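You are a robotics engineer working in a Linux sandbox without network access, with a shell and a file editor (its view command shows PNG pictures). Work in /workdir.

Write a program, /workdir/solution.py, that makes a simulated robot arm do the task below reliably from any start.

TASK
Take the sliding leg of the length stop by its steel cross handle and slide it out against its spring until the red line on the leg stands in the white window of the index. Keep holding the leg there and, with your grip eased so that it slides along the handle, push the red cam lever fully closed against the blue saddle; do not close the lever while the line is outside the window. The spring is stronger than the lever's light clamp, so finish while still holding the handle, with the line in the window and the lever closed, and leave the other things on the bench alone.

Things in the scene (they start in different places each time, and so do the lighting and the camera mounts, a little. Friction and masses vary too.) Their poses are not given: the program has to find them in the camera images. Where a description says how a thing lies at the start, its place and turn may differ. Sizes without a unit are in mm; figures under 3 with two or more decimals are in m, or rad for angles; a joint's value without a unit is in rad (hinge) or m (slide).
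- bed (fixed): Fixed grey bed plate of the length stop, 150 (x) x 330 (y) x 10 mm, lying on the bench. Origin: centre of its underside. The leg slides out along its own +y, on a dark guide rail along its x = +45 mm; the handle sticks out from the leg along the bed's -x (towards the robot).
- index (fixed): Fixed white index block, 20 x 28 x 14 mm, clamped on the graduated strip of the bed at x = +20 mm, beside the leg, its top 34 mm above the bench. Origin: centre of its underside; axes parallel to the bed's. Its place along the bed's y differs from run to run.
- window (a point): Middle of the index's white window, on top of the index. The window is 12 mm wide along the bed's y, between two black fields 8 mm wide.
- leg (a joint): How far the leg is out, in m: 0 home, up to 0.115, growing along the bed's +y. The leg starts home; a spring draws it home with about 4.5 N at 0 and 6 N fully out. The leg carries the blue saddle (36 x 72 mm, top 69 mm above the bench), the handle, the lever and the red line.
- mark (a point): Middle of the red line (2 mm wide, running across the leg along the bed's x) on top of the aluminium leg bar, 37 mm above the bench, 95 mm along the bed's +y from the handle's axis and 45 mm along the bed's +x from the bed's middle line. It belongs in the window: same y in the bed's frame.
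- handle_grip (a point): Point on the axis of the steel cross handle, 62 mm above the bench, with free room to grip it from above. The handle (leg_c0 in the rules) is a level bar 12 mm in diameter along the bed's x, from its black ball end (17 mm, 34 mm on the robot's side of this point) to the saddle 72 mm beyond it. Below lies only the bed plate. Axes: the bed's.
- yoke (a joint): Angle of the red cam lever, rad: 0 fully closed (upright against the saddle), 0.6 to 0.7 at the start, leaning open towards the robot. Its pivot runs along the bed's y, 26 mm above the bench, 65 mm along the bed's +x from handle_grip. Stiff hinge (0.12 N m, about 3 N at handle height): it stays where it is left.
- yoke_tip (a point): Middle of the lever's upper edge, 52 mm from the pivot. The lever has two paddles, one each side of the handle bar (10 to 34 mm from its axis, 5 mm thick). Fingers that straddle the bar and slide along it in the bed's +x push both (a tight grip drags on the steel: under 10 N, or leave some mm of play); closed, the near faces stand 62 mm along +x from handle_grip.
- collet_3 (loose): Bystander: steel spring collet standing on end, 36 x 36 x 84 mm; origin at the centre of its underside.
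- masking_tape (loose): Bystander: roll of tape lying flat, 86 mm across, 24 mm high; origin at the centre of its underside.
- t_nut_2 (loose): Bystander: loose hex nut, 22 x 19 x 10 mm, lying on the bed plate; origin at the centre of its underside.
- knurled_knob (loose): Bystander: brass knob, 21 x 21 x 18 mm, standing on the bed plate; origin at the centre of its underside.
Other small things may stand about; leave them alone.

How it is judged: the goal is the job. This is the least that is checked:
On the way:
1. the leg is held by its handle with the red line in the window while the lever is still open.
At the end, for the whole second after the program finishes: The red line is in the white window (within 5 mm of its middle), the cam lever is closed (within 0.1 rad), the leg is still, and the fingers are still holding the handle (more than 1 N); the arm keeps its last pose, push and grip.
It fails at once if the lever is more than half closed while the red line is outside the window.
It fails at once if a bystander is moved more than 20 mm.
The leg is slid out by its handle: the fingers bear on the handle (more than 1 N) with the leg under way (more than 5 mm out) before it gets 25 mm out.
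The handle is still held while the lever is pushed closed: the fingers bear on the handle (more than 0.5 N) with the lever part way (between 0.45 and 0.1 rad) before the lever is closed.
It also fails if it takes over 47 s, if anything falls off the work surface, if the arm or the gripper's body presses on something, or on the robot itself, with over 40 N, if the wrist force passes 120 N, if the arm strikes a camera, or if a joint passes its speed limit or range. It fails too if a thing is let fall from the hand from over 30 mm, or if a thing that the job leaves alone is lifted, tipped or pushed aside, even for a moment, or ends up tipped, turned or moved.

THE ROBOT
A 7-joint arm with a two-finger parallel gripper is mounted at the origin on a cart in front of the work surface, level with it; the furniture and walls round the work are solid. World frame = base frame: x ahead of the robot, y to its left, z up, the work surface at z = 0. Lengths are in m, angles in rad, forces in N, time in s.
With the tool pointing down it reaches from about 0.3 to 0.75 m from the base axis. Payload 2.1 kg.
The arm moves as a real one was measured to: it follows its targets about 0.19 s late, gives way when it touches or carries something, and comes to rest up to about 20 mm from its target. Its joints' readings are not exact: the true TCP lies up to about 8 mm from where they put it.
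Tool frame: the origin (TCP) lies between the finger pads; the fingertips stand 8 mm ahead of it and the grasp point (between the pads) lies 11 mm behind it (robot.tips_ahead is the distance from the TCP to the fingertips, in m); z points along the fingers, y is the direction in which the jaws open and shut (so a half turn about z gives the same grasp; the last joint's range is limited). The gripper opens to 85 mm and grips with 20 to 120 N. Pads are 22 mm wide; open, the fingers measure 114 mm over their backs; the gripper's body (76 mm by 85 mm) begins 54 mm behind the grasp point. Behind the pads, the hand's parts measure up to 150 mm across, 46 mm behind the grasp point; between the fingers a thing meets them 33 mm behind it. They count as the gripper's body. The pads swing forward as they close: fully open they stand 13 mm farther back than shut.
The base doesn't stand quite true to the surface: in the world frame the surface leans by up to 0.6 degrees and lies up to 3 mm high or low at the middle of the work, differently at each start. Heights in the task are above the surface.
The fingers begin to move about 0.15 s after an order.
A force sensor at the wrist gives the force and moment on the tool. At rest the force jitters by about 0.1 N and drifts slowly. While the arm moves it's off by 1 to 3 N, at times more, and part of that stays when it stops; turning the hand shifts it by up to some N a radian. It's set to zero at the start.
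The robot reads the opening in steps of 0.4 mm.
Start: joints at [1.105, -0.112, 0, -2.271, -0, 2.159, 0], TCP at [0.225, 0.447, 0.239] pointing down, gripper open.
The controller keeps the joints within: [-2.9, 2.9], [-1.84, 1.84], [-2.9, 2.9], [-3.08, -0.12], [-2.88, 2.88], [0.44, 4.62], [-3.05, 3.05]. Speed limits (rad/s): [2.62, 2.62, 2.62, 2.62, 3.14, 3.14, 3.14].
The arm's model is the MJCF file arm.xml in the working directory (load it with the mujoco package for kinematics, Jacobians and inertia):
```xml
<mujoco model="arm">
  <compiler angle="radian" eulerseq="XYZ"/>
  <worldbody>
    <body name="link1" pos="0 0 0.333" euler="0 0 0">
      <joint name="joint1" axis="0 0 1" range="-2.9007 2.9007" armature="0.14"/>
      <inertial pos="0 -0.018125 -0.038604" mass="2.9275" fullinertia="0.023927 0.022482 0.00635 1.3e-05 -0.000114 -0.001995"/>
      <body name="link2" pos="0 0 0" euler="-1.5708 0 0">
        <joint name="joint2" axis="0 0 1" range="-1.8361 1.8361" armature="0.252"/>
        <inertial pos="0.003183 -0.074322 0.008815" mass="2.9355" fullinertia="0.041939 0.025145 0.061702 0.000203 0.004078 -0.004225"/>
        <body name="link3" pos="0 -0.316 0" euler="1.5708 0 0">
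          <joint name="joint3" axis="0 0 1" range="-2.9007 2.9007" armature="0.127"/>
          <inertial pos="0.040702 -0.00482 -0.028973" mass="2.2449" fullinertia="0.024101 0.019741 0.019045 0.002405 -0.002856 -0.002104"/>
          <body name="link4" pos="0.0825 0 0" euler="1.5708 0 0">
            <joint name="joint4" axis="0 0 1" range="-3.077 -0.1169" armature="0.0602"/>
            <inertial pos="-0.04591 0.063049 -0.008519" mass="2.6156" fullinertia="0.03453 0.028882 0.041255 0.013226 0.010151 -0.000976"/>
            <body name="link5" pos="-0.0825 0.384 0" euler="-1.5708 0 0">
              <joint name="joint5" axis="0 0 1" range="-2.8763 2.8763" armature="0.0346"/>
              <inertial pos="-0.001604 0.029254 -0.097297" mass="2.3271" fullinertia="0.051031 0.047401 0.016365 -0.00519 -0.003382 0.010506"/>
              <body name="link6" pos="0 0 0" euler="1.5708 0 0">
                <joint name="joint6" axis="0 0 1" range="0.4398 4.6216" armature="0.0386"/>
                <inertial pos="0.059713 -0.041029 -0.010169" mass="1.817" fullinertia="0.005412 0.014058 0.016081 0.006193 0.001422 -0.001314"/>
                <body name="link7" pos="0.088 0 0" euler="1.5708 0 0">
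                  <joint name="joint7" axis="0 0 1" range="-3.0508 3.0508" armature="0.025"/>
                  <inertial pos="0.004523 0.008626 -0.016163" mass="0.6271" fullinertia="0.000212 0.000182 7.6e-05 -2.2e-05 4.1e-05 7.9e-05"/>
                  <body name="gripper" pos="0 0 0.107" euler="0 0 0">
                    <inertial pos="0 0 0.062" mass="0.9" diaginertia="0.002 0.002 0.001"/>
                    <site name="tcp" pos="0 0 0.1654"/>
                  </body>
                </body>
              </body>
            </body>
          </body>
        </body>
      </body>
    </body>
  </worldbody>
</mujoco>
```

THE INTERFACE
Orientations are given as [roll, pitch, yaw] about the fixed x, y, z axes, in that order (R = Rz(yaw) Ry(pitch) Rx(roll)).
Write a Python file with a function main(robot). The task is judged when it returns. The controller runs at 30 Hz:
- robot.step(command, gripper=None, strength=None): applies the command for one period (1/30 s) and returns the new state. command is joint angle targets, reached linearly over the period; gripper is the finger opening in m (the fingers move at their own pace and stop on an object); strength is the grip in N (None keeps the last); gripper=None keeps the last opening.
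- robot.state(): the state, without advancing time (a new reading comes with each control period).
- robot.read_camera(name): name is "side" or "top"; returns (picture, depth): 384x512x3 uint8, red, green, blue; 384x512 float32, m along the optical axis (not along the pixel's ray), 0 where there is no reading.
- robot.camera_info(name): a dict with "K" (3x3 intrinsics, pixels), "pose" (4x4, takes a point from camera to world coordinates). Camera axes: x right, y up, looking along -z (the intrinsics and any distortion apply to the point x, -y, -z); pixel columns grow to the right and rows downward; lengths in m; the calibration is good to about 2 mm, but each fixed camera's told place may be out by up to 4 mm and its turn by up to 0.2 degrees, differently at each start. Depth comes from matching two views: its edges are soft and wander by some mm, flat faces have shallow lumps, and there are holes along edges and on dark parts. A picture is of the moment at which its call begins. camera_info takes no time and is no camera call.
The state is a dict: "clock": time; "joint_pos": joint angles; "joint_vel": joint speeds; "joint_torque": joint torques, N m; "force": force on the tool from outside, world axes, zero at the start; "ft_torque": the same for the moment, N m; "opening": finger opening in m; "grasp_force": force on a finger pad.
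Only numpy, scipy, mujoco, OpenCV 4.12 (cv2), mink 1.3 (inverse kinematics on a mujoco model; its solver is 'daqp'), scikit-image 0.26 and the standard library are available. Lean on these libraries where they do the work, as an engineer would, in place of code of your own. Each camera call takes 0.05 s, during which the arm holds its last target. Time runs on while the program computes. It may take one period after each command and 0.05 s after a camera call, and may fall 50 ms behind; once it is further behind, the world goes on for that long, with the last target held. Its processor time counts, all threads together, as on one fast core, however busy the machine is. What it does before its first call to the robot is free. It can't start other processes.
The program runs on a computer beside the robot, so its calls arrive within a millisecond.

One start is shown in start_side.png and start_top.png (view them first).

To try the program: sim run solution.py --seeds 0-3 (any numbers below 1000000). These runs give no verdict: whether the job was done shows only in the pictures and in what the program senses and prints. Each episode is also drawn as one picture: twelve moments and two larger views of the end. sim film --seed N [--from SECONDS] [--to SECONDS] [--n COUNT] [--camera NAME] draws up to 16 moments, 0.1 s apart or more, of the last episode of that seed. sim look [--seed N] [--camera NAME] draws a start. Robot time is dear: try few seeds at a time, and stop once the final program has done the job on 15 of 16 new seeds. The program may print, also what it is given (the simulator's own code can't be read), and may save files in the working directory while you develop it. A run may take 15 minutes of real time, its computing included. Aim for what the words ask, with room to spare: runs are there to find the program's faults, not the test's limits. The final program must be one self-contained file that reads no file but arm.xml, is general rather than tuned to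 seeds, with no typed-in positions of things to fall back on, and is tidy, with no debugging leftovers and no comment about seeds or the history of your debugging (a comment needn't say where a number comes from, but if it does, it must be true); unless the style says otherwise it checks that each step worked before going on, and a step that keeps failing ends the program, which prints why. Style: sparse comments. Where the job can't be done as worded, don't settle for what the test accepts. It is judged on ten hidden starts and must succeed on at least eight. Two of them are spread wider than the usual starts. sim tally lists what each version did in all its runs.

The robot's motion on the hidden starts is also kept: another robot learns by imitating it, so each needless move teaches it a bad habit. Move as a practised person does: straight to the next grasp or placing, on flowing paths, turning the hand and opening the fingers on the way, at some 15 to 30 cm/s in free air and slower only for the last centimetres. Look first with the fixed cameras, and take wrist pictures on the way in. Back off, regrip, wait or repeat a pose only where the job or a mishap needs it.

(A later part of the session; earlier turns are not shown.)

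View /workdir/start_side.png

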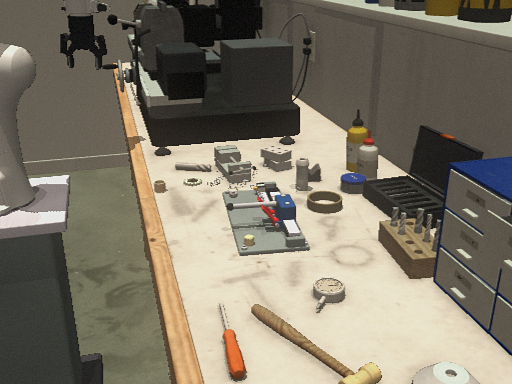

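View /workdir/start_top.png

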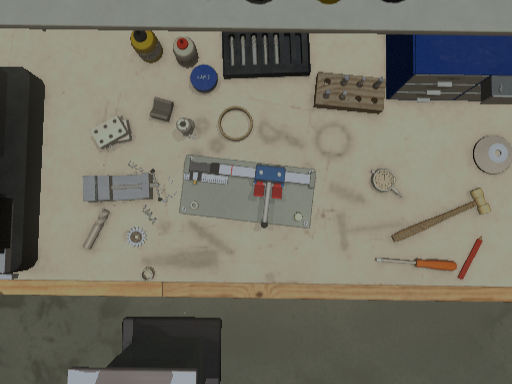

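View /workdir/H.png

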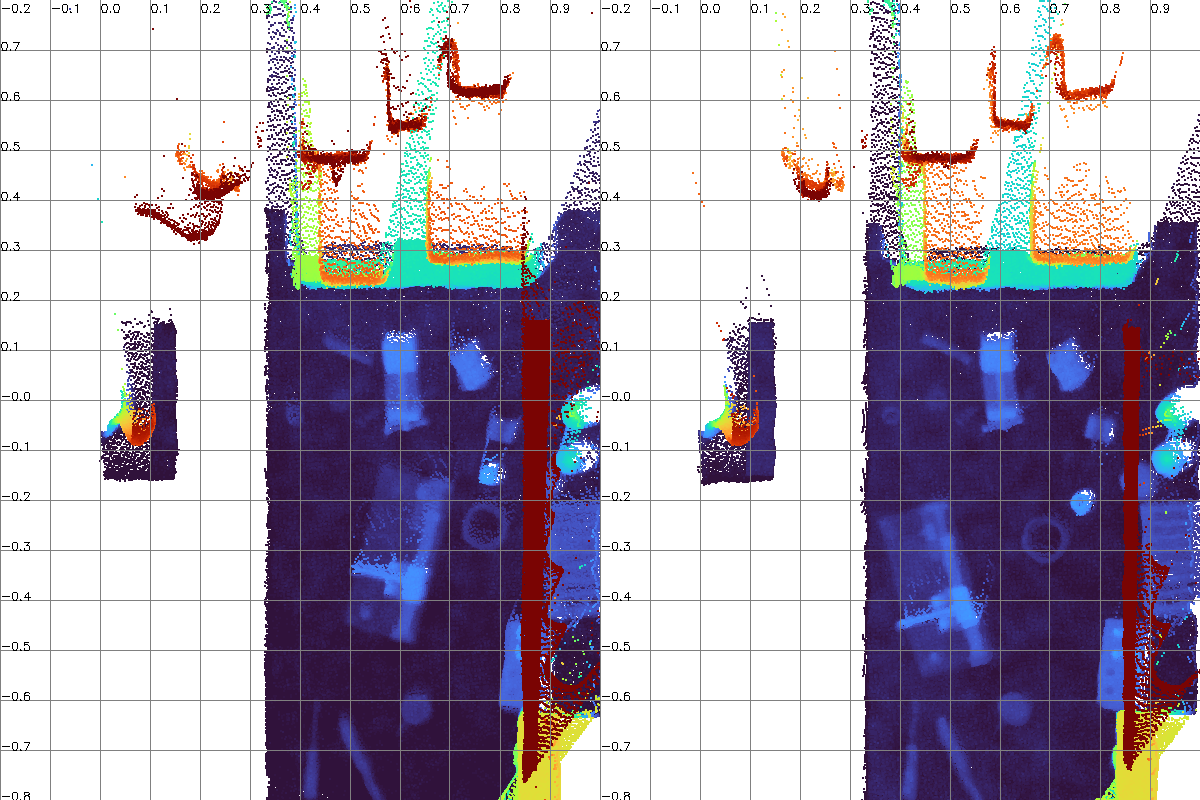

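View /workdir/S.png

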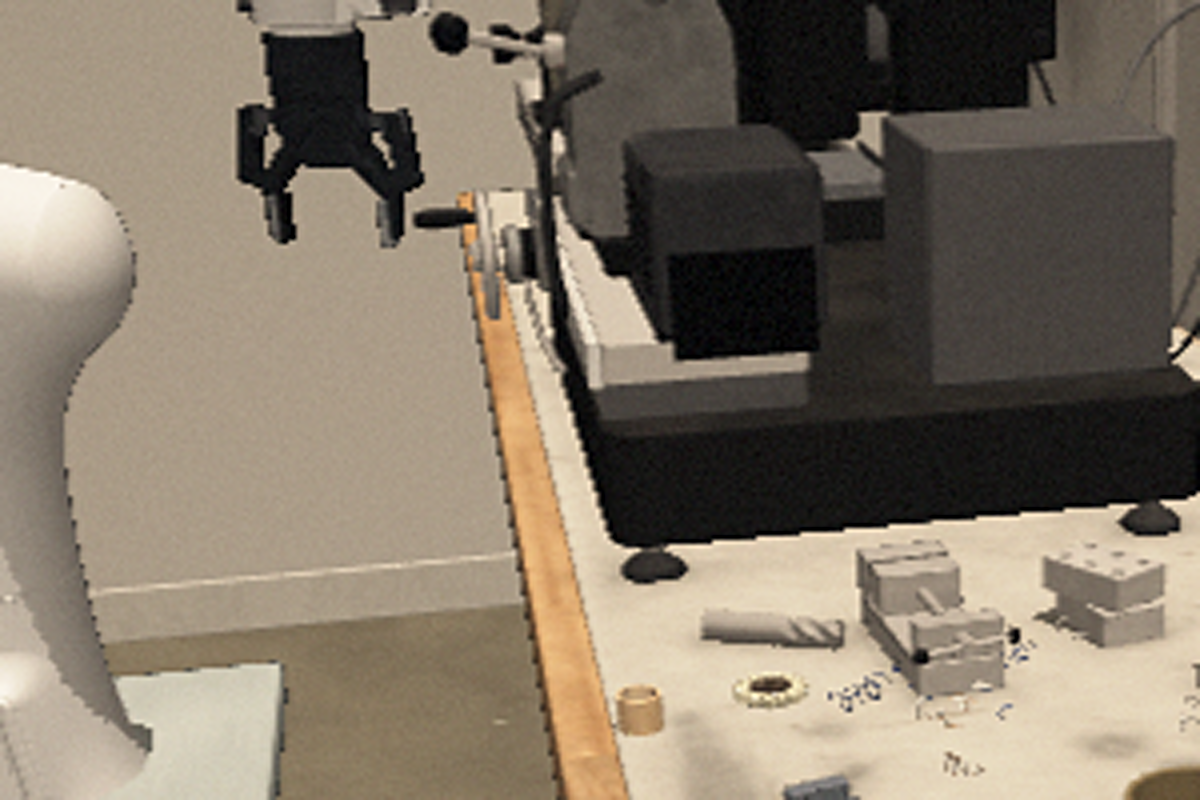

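```bash
cd /workdir; cat > solution.py <<'E'
"""Slide the length stop's leg out to the index, hold it there and close the cam lever."""
from collections import deque
from dataclasses import dataclass

import cv2
import mink
import mujoco
import numpy as np
from scipy.interpolate import BSpline
from scipy.ndimage import gaussian_filter1d, median_filter
from scipy.spatial.transform import Rotation

DT = 1 / 30
MM = 0.001
LAG = 0.19

# The stop's parts, in the bed's axes from handle_grip with the leg home; z is above the bench.
BAR_Z, BAR_DIAMETER = 62 * MM, 12 * MM
BALL = np.array([-34, 0, 62]) * MM
SADDLE = np.array([90, 0, 69]) * MM
MARK = np.array([90, 95, 37]) * MM
WINDOW_X, WINDOW_Z = 65 * MM, 34 * MM
PIVOT = np.array([65, 0, 26]) * MM
LEVER_FACE_X = 62 * MM
STROKE = 115 * MM

PAD_HALF_WIDTH = 11 * MM
GRASP_BEHIND_TCP = 11 * MM


class Failure(Exception):
    pass


@dataclass
class Frame:
    origin: np.ndarray
    yaw: float

    @property
    def axes(self):
        return Rotation.from_euler("z", self.yaw).as_matrix()

    def world(self, local):
        return np.asarray(local) @ self.axes.T + self.origin

    def local(self, world):
        return (np.asarray(world) - self.origin) @ self.axes


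class Camera:
    def __init__(self, robot, name):
        self.robot, self.name = robot, name
        info = robot.camera_info(name)
        self.K, self.place = info["K"], info["pose"][:3, 3]
        self.axes = info["pose"][:3, :3] * [1, -1, -1]

    def read(self):
        picture, depth = self.robot.read_camera(self.name)
        return picture.astype(np.float32), depth

    def points(self, rows, columns, depth):
        pixels = np.stack([columns, rows, np.ones_like(rows)], -1)
        return (pixels @ np.linalg.inv(self.K).T * depth[..., None]) @ self.axes.T + self.place

    def sample(self, picture, points):
        p = (points - self.place) @ self.axes @ self.K.T
        uv = (p[..., :2] / p[..., 2:]).astype(np.float32)
        return cv2.remap(picture, uv, None, cv2.INTER_LINEAR)

    def patch(self, picture, frame, xs, ys, z):
        """The picture resampled on a level grid of the frame, indexed [x, y]."""
        return self.sample(picture, frame.world(np.stack(np.meshgrid(xs, ys, [z], indexing="ij"), -1)[:, :, 0]))


def span(middle, half, step=0.5 * MM):
    return middle + np.arange(-half, half + step / 2, step)


def excess(colours, channel):
    """How far one channel stands above the other two, as a share of the brightness."""
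    others = np.delete(colours, channel, -1).mean(-1)
    return (colours[..., channel] - others) / (colours.sum(-1) + 30)


def centroid(weights, xs, ys):
    return np.array([weights.sum(1) @ xs, weights.sum(0) @ ys]) / weights.sum()


def rough_frame(camera, picture, depth):
    """Pick the blue block of the saddle's size and height that has red paddles beside it."""
    rows, columns = np.nonzero((excess(picture, 0) > 0.35) & (depth > 0))
    red = camera.points(rows, columns, depth[rows, columns])
    red = red[(red[:, 2] > 0.025) & (red[:, 2] < 0.09)]
    count, labels, stats, _ = cv2.connectedComponentsWithStats((excess(picture, 2) > 0.18).astype(np.uint8))
    best, most = None, 40
    for label in range(1, count):
        if not 200 < stats[label, cv2.CC_STAT_AREA] < 1200:
            continue
        rows, columns = np.nonzero((labels == label) & (depth > 0))
        blue = camera.points(rows, columns, depth[rows, columns])
        blue = blue[np.abs(blue[:, 2] - SADDLE[2]) < 0.015]
        if len(blue) < 100:
            continue
        middle = blue[:, :2].mean(0)
        paddles = red[np.linalg.norm(red[:, :2] - middle, axis=1) < 0.075, :2]
        if len(paddles) > most:
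            across = np.linalg.eigh(np.cov(blue[:, :2].T))[1][:, 0]
            across *= np.sign(across @ (middle - paddles.mean(0)))
            best, most = Frame(np.append(middle - SADDLE[0] * across, 0), np.arctan2(across[1], across[0])), len(paddles)
    if best is None:
        raise Failure("cannot find the saddle and its lever")
    return best


def find_ball(camera, picture, frame):
    xs, ys = span(BALL[0], 22 * MM), span(0, 30 * MM)
    grey = camera.patch(picture, frame, xs, ys, BALL[2]).mean(-1)
    i, j = np.unravel_index(cv2.GaussianBlur(grey, (0, 0), 8).argmin(), grey.shape)
    near = np.hypot(xs[:, None] - xs[i], ys - ys[j]) < 11 * MM
    black, ground = np.percentile(grey[near], 10), np.median(grey)
    if black > 0.4 * ground:
        raise Failure("cannot find the handle's ball end")
    level = black + 0.3 * (ground - black)
    return centroid(near * np.clip(level - grey, 0, 0.5 * (level - black)), xs, ys)


def find_line(camera, picture, frame, near, reach):
    """The red line's y in the frame, or None if it does not show."""
    ys = span(near, reach + 10 * MM)
    red = excess(camera.patch(picture, frame, span(MARK[0], 8 * MM, MM), ys, MARK[2]), 0).mean(0)
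    red = gaussian_filter1d(red - median_filter(red, 41, mode="nearest"), 1.5)
    i = 20 + red[20:-20].argmax()
    if red[i] < 0.04:
        return None
    weights = np.clip(red[i - 8:i + 9] - 0.3 * red[i], 0, None)
    return weights @ ys[i - 8:i + 9] / weights.sum()


def find_bar_middle(camera, picture, frame, y):
    """The x of the leg bar's middle line near y, from the bar's two edges."""
    xs = span(MARK[0], 22 * MM, 0.25 * MM)
    grey = camera.patch(picture, frame, xs, span(y, 10 * MM, MM), MARK[2]).mean((1, 2))
    slope = gaussian_filter1d(grey, 3, order=1)
    half = len(xs) // 2
    return (xs[slope[:half].argmax()] + xs[half + slope[half:].argmin()]) / 2


def find_window(camera, picture, frame):
    ys = span(MARK[1] + STROKE / 2, STROKE / 2 + 15 * MM, 0.25 * MM)
    grey = camera.patch(picture, frame, span(WINDOW_X, 6 * MM, MM), ys, WINDOW_Z).mean((0, 2))
    offsets = span(0, 14 * MM, 0.25 * MM)

    def mean_over(low, high):
        box = (offsets >= low * MM) & (offsets <= high * MM)
        return np.correlate(grey, box / box.sum(), "same")

    white, black = mean_over(-5, 5), np.maximum(mean_over(-13, -7), mean_over(7, 13))
    contrast = (white - black) / (white + black)
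    i = 56 + contrast[56:-56].argmax()
    if contrast[i] < 0.25:
        raise Failure("cannot find the index's window")
    weights = np.clip((grey[i - 40:i + 41] - black[i]) / (white[i] - black[i]), 0.15, 0.6) - 0.15
    return weights @ ys[i - 40:i + 41] / weights.sum()


def survey(camera):
    """The stop's frame, and the y of the window and of the red line in it."""
    picture, depth = camera.read()
    frame = rough_frame(camera, picture, depth)
    for _ in range(3):
        ball = find_ball(camera, picture, frame)
        line = find_line(camera, picture, frame, MARK[1], 20 * MM)
        if line is None:
            raise Failure("cannot find the red line")
        mark = np.array([find_bar_middle(camera, picture, frame, line), line])
        seen, known = mark - ball, (MARK - BALL)[:2]
        print('fit',np.round(ball*1e3,1),np.round(mark*1e3,1),np.linalg.norm(seen) - np.linalg.norm(known))
        turn = np.arctan2(seen[1], seen[0]) - np.arctan2(known[1], known[0])
        frame = Frame(frame.world([*(mark + ball) / 2, 0]), frame.yaw + turn)
        frame.origin = frame.world([*-(MARK + BALL)[:2] / 2, 0])
    if abs(np.linalg.norm(seen) - np.linalg.norm(known)) > 5 * MM:
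        raise Failure("the ball end and the red line do not fit the stop's sizes")
    return frame, find_window(camera, picture, frame), find_line(camera, picture, frame, MARK[1], 5 * MM)
E
cat > t.py <<'E'
import pickle,glob,cv2,numpy as np,time
from solution import *
class R:
    def __init__(s,o,k=0):s.o=o;s.k=k
    def camera_info(s,n):return s.o[n+'_i']
    def read_camera(s,n):return s.o[n][s.k]
L=[]
for f in sorted(glob.glob('d/g_*')):
    o=pickle.load(open(f,'rb')); c=Camera(R(o),'top'); t=time.time()
    fr,w,l=survey(c); print(fr,w,l,time.time()-t,[round(1e3*find_bar_middle(c,c.read()[0],fr,y),1) for y in(.11,.06,-.06,-.08)])
    xs=span(.03,.09,.00025)[::-1][::1];ys=span(.06,.17,.00025)[::-1]
    p=c.patch(c.read()[0],fr,xs,ys,.035).astype(np.uint8).copy()
    for x,y in((.065,w),(.09,l),(0,0),(-.034,0),(.09,0)): cv2.drawMarker(p,(int((ys[0]-y)*4000),int((xs[0]-x)*4000)),(0,255,0),0,30,1)
    L.append(cv2.resize(p,None,fx=.6,fy=.6,interpolation=cv2.INTER_AREA))
cv2.imwrite('T.png',np.vstack([np.hstack(L[i:i+2]) for i in (0,2,4)])[...,::-1])
E
python t.py
```

View /workdir/T.png

```text
fit [-31.2  10.1] [99.9 96.2] 0.0005561507786304432
fit [-34.2  -0.2] [90.9 94.7] 0.0008432081886745602
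fit [-34.3  -0.3] [90.4 95.3] 0.0008812204762606857
Frame(origin=array([ 0.54299608, -0.34492725,  0.        ]), yaw=np.float64(-0.24526391974493136)) 0.1793595727875444 0.09526915135582278 0.04178571701049805 [np.float64(90.1), np.float64(90.3), np.float64(90.4), np.float64(90.0)]
fit [-32.8   6.1] [98.4 92.2] 0.0006756537265235618
fit [-34.3  -0.2] [90.4 94.9] 0.0005989094689770602
fit [-34.2  -0.2] [90.4 95.2] 0.0006972996760792605
Frame(origin=array([ 0.4400746 , -0.43568263,  0.        ]), yaw=np.float64(0.2666140628591272)) 0.16057419221407748 0.09521389550194816 0.025395870208740234 [np.float64(90.4), np.float64(90.0), np.float64(90.4), np.float64(90.6)]
fit [-33.9  -1.9] [89.8 95.2] 0.0009551379914162772
fit [-34.4  -0.3] [90.3 95.3] 0.0008636784404624231
fit [-34.3  -0.3] [90.5 95.3] 0.0009940738281273842
Frame(origin=array([ 0.47904247, -0.29456334,  0.        ]), yaw=np.float64(-0.2938945888947008)) 0.19042272558184517 0.09530187995601393 0.025438547134399414 [np.float64(90.5), np.float64(90.3), np.float64(90.4), np.float64(90.4)]
fit [-32.2  -1.9] [91.  93.9] -0.00012191318503218529
fit [-34.   0.] [90. 95.] -1.2961210373113596e-05
fit [-34.   0.] [90. 95.] -1.3298130490307924e-05
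Frame(origin=array([ 0.50255424, -0.35815026,  0.        ]), yaw=np.float64(0.04534482252458671)) 0.16048824648578242 0.09499707441208206 0.03408169746398926 [np.float64(89.5), np.float64(89.6), np.float64(90.4), np.float64(90.9)]
fit [-31.9   3.9] [94.9 95.9] 0.0004812455698980922
fit [-34.2  -0.1] [90.  95.1] 0.00029946176193321183
fit [-34.1  -0.1] [90.1 95.1] 0.00030776701486665003
Frame(origin=array([ 0.50979254, -0.33574366,  0.        ]), yaw=np.float64(-0.2566955477566908)) 0.15757251342364578 0.0950934911772722 0.025539875030517578 [np.float64(89.6), np.float64(89.9), np.float64(90.1), np.float64(90.0)]
fit [-33.   -3.9] [88.5 93.7] -0.00035539023031727623
fit [-33.9   0.1] [89.8 94.9] -0.00041407484761613045
fit [-33.8   0.1] [90.  94.9] -0.00028483496923259466
Frame(origin=array([ 0.48494465, -0.42461946,  0.        ]), yaw=np.float64(-0.1330385274091326)) 0.15785230868595135 0.0949110800809312 0.025582075119018555 [np.float64(89.6), np.float64(89.8), np.float64(89.9), np.float64(90.0)]
```

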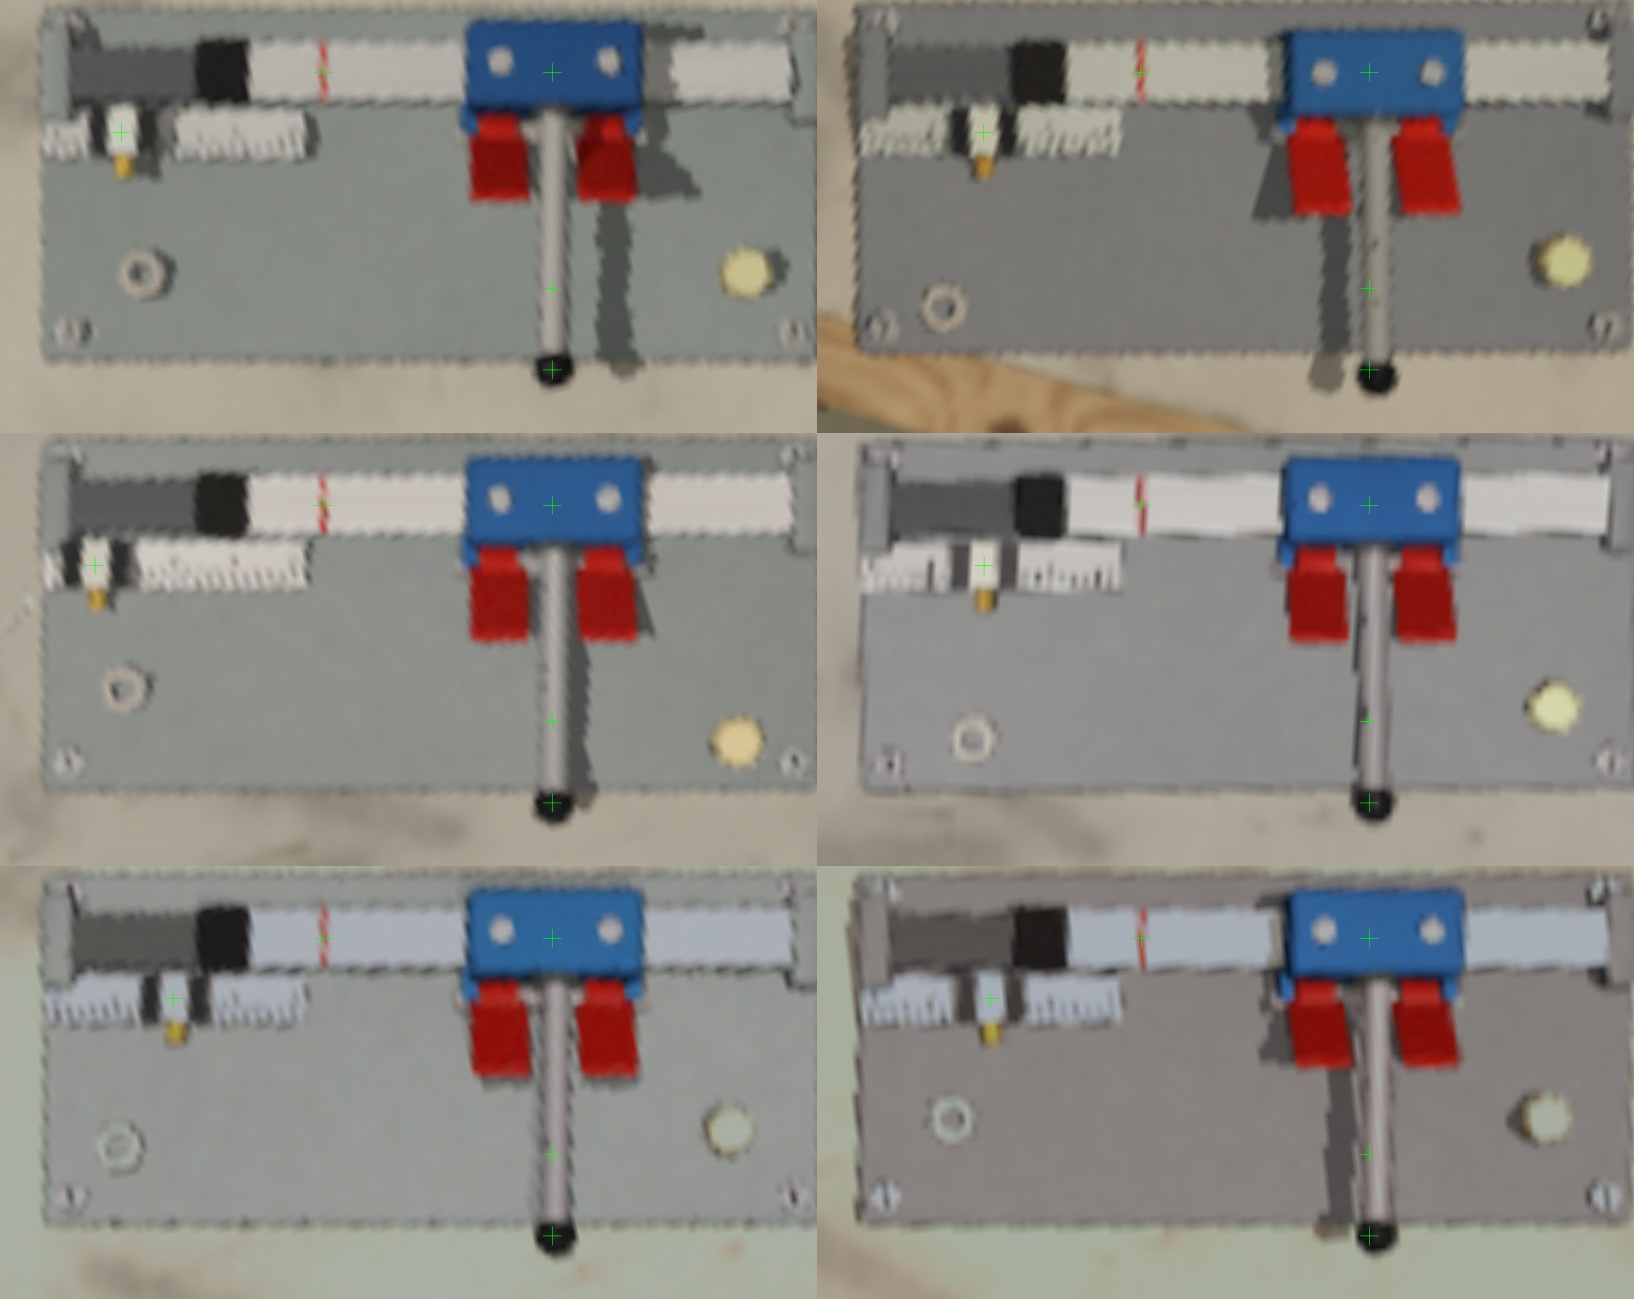

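```bash
cd /workdir; python - <<'E'
s=open('solution.py').read()
s=s.replace("        print('fit',np.round(ball*1e3,1),np.round(mark*1e3,1),np.linalg.norm(seen) - np.linalg.norm(known))\n","")
s=s.replace("""    frame = rough_frame(camera, picture, depth)
    for _ in range(3):
""","""    frame = rough_frame(camera, picture, depth)
    frame = align(frame, [find_ball(camera, picture, frame), SADDLE[:2]], [BALL[:2], SADDLE[:2]])
    for _ in range(2):
""")
a=s.index("        seen, known = mark - ball"); b=s.index("        raise Failure(\"the ball end and")
s=s[:a]+"""        frame = align(frame, [ball, mark], [BALL[:2], MARK[:2]])
    if abs(np.linalg.norm(mark - ball) - np.linalg.norm((MARK - BALL)[:2])) > 5 * MM:
"""+s[b:]
s=s.replace("def survey(",'''def align(frame, seen, known):
    """The frame in which two seen points best take their known places."""
    (x, y), (u, v) = seen[1] - seen[0], known[1] - known[0]
    turned = Frame(frame.world([*np.mean(seen, 0), 0]), frame.yaw + np.arctan2(y, x) - np.arctan2(v, u))
    return Frame(turned.world([*-np.mean(known, 0), 0]), turned.yaw)


def survey(''')
open('percep.py','w').write(s)
E
cat > motion.py <<'E'


def smooth(u):
    u = np.clip(u, 0, 1)
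    return u * u * (3 - 2 * u)


class Arm:
    """Follows tool poses, with an integral term that takes up the arm's sag and friction."""

    def __init__(self):
        self.model = mujoco.MjModel.from_xml_path("arm.xml")
        self.plan = mink.Configuration(self.model)
        self.sensed = mink.Configuration(self.model)
        self.tool = mink.FrameTask("tcp", "site", position_cost=1.0, orientation_cost=0.5)
        self.posture = mink.PostureTask(self.model, cost=[0, 0, 0.02, 0, 0, 0, 0])
        self.posture.set_target(np.zeros(7))
        self.limits = [mink.ConfigurationLimit(self.model, min_distance_from_limits=0.05)]

    def connect(self, robot):
        self.robot, self.state = robot, robot.state()
        self.plan.update(self.state["joint_pos"])
        self.trim = np.zeros(7)
        self.history = deque([(self.time, self.plan.q)], 30)

    @property
    def time(self):
        return self.state["clock"]

    def pose(self):
        self.sensed.update(self.state["joint_pos"])
        return self.sensed.get_transform_frame_to_world("tcp", "site")

    def step(self, position, yaw, gain, opening=None):
        rotation = mink.SO3.from_rpy_radians(np.pi, 0, yaw)
        self.tool.set_target(mink.SE3.from_rotation_and_translation(rotation, position))
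        for _ in range(2):
            velocity = mink.solve_ik(self.plan, [self.tool, self.posture], DT, "daqp", 1e-6, limits=self.limits)
            self.plan.integrate_inplace(velocity, DT)
        self.state = self.robot.step(self.plan.q + self.trim, opening, 20)
        self.history.append((self.time, self.plan.q))
        times, plans = map(np.array, zip(*self.history))
        due = np.array([np.interp(self.time - LAG, times, column) for column in plans.T])
        self.trim = np.clip(self.trim + gain * DT * (due - self.state["joint_pos"]), -0.12, 0.12)
        LOG.append(dict(self.state, ref=position.copy(), trim=self.trim.copy(), p=self.pose().translation(), rpy=self.pose().rotation().as_matrix(), due=due, plan=self.plan.q))

    def ticks(self, duration):
        start = self.time
        while self.time - start < duration:
            yield self.time + DT - start


def approach(arm, frame, goal):
    pose = arm.pose()
    start, yaw = pose.translation(), pose.rotation().compute_yaw_radians()
    grip = frame.world(goal)
    along = [start[0], start[1] + 0.6 * (grip[1] - start[1]), start[2]]
    curve = BSpline([0, 0, 0, 0, 0.6, 1, 1, 1, 1], [start, along, grip + [0, 0, 0.15], grip + [0, 0, 0.10], grip], 3)
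    path = curve(np.linspace(0, 1, 400))
    length = np.append(0, np.cumsum(np.linalg.norm(np.diff(path, axis=0), axis=1)))
    left = length[-1] - length
    speed = np.minimum.reduce([np.full(400, 0.29), np.sqrt(2 * 0.6 * length) + 0.01, np.sqrt(2 * 0.2 * left) + 0.005, 0.04 + 1.6 * left])
    times = np.append(0, np.cumsum(2 * np.diff(length) / (speed[1:] + speed[:-1])))
    for t in arm.ticks(times[-1] + LAG):
        done = np.interp(t, times, length) / length[-1]
        position = np.array([np.interp(t, times, column) for column in path.T])
        arm.step(position, yaw + smooth(done / 0.85) * (frame.yaw - yaw), 2.0, 0.05 if done > 0.5 else None)


def main(robot):
    arm = Arm()
    top, side = Camera(robot, "top"), Camera(robot, "side")
    frame, window, line = survey(top)
    print(frame, window, line)
    META.update(origin=frame.origin,yaw=frame.yaw,window=window,line=line)
    arm.connect(robot)
    goal = np.array([2 * MM, 0, BAR_Z - GRASP_BEHIND_TCP + 2*MM])
    approach(arm, frame, goal)
    def snap():
        pic=top.read()[0]; side.read()
        l=find_line(top,pic,frame,.15,.06)
        print(round(arm.time,2), np.round(frame.local(arm.pose().translation())*1e3,1), l and round((l-line)*1e3,1), round((window-line)*1e3,1), np.round(arm.state['force']@frame.axes,1), arm.state['opening'])
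    snap()
    for t in arm.ticks(0.9): arm.step(frame.world(goal), frame.yaw, 0, 0.0)
    snap()
    g0=goal.copy()
    for t in arm.ticks(2.0):
        goal=g0+[0,(window-line)*smooth(t/1.4),0]
        arm.step(frame.world(goal), frame.yaw, 2.0)
    snap()
    for t in arm.ticks(0.6): arm.step(frame.world(goal), frame.yaw, 2.0, 0.015)
    snap()
    g0=goal.copy()
    for t in arm.ticks(3.0):
        goal=g0+[0.03*t,0,0]
        arm.step(frame.world(goal), frame.yaw, 2.0)
        if (arm.state['force']@frame.axes)[0]<-18: break
    snap()
    for t in arm.ticks(0.7): arm.step(frame.world(goal), frame.yaw, 0, 0.0)
    snap()
E
cat > wrap.py <<'E'

import pickle as _p, time as _t
LOG=[];META={};PICS=[]
_main=main
class _R:
    def __init__(s,r): s.r=r
    def __getattr__(s,n): return getattr(s.r,n)
    def read_camera(s,n):
        t=s.r.state()['clock']; o=s.r.read_camera(n); PICS.append((t,n,o)); return o
def main(robot):
    try: _main(_R(robot))
    finally:
        _p.dump(dict(log=LOG,meta=META,pics=PICS,top_i=robot.camera_info('top'),side_i=robot.camera_info('side')),open('d/r_%d.pkl'%(_t.time()*1000),'wb'))
E
cat percep.py motion.py wrap.py > dev.py; sim run dev.py --seeds 0-1; ls pics d
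```

```text
seed 0: ran (12.05 s)
  peaks (forces smoothed over 0.04 s; joint_speed as a share of its limit): {'wrist_N': 25.09, 'joint_speed': 0.4}
  printed:
    Frame(origin=array([ 0.47898594, -0.29456   ,  0.        ]), yaw=np.float64(-0.29331226928909254)) 0.19040185166960447 0.09526013543410149
    4.38 [ 4.6  0.5 53.9] 0.0 95.1 [ 2.1 -1.7 -0.4] 0.050038
    5.32 [ 3.8 -6.6 53.3] 0.0 95.1 [ 2.2 -3.9  0.5] 0.011425999999999999
    7.32 [ 4.2 93.  53.6] 99.1 95.1 [ 4.4 -8.2  3.6] 0.011425999999999999
    7.95 [ 4.  94.5 53.5] 99.1 95.1 [ 5.6 -7.9  2.9] 0.014972
    9.92 [53.5 95.9 58.5] 100.9 95.1 [-20.3  -7.2  19.1] 0.014972
    10.65 [53.4 96.5 58.5] 103.1 95.1 [-17.5  -8.   12.5] 0.011425999999999999
seed 1: ran (12.32 s)
  peaks (forces smoothed over 0.04 s; joint_speed as a share of its limit): {'wrist_N': 21.86, 'joint_speed': 0.43}
  printed:
    Frame(origin=array([ 0.4400711 , -0.43568395,  0.        ]), yaw=np.float64(0.2666795199182804)) 0.16057016073994607 0.09520758450873226
    4.78 [ 4.1 -3.3 54.2] 0.0 65.4 [-1.2  0.1 -0.3] 0.050038
    5.68 [ 3.3 -8.3 53.3] 2.9 65.4 [-0.4 -4.2 -1.8] 0.011032
    7.68 [ 3.8 67.5 53. ] 78.3 65.4 [ 3.  -6.1  0.9] 0.011032
    8.28 [ 3.7 67.5 53. ] 76.7 65.4 [ 3.2 -5.7  0.2] 0.014972
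    10.22 [52.4 64.2 58.7] -1.5 65.4 [-21.7  -4.7  19.4] 0.014972
    10.92 [52.3 63.6 58.9] -0.2 65.4 [-17.7  -5.4   8.9] 0.011032
seed 0 drawn, picture: /workdir/pics/film_8_0.png
seed 1 drawn, picture: /workdir/pics/film_8_1.png
2 run
d:
g_1799214008527.pkl
g_1799214008577.pkl
g_1799214008615.pkl
g_1799214008863.pkl
g_1799214015746.pkl
g_1799214015764.pkl
r_1799214227539.pkl
r_1799214227832.pkl

pics:
film_8_0.png
film_8_1.png
```

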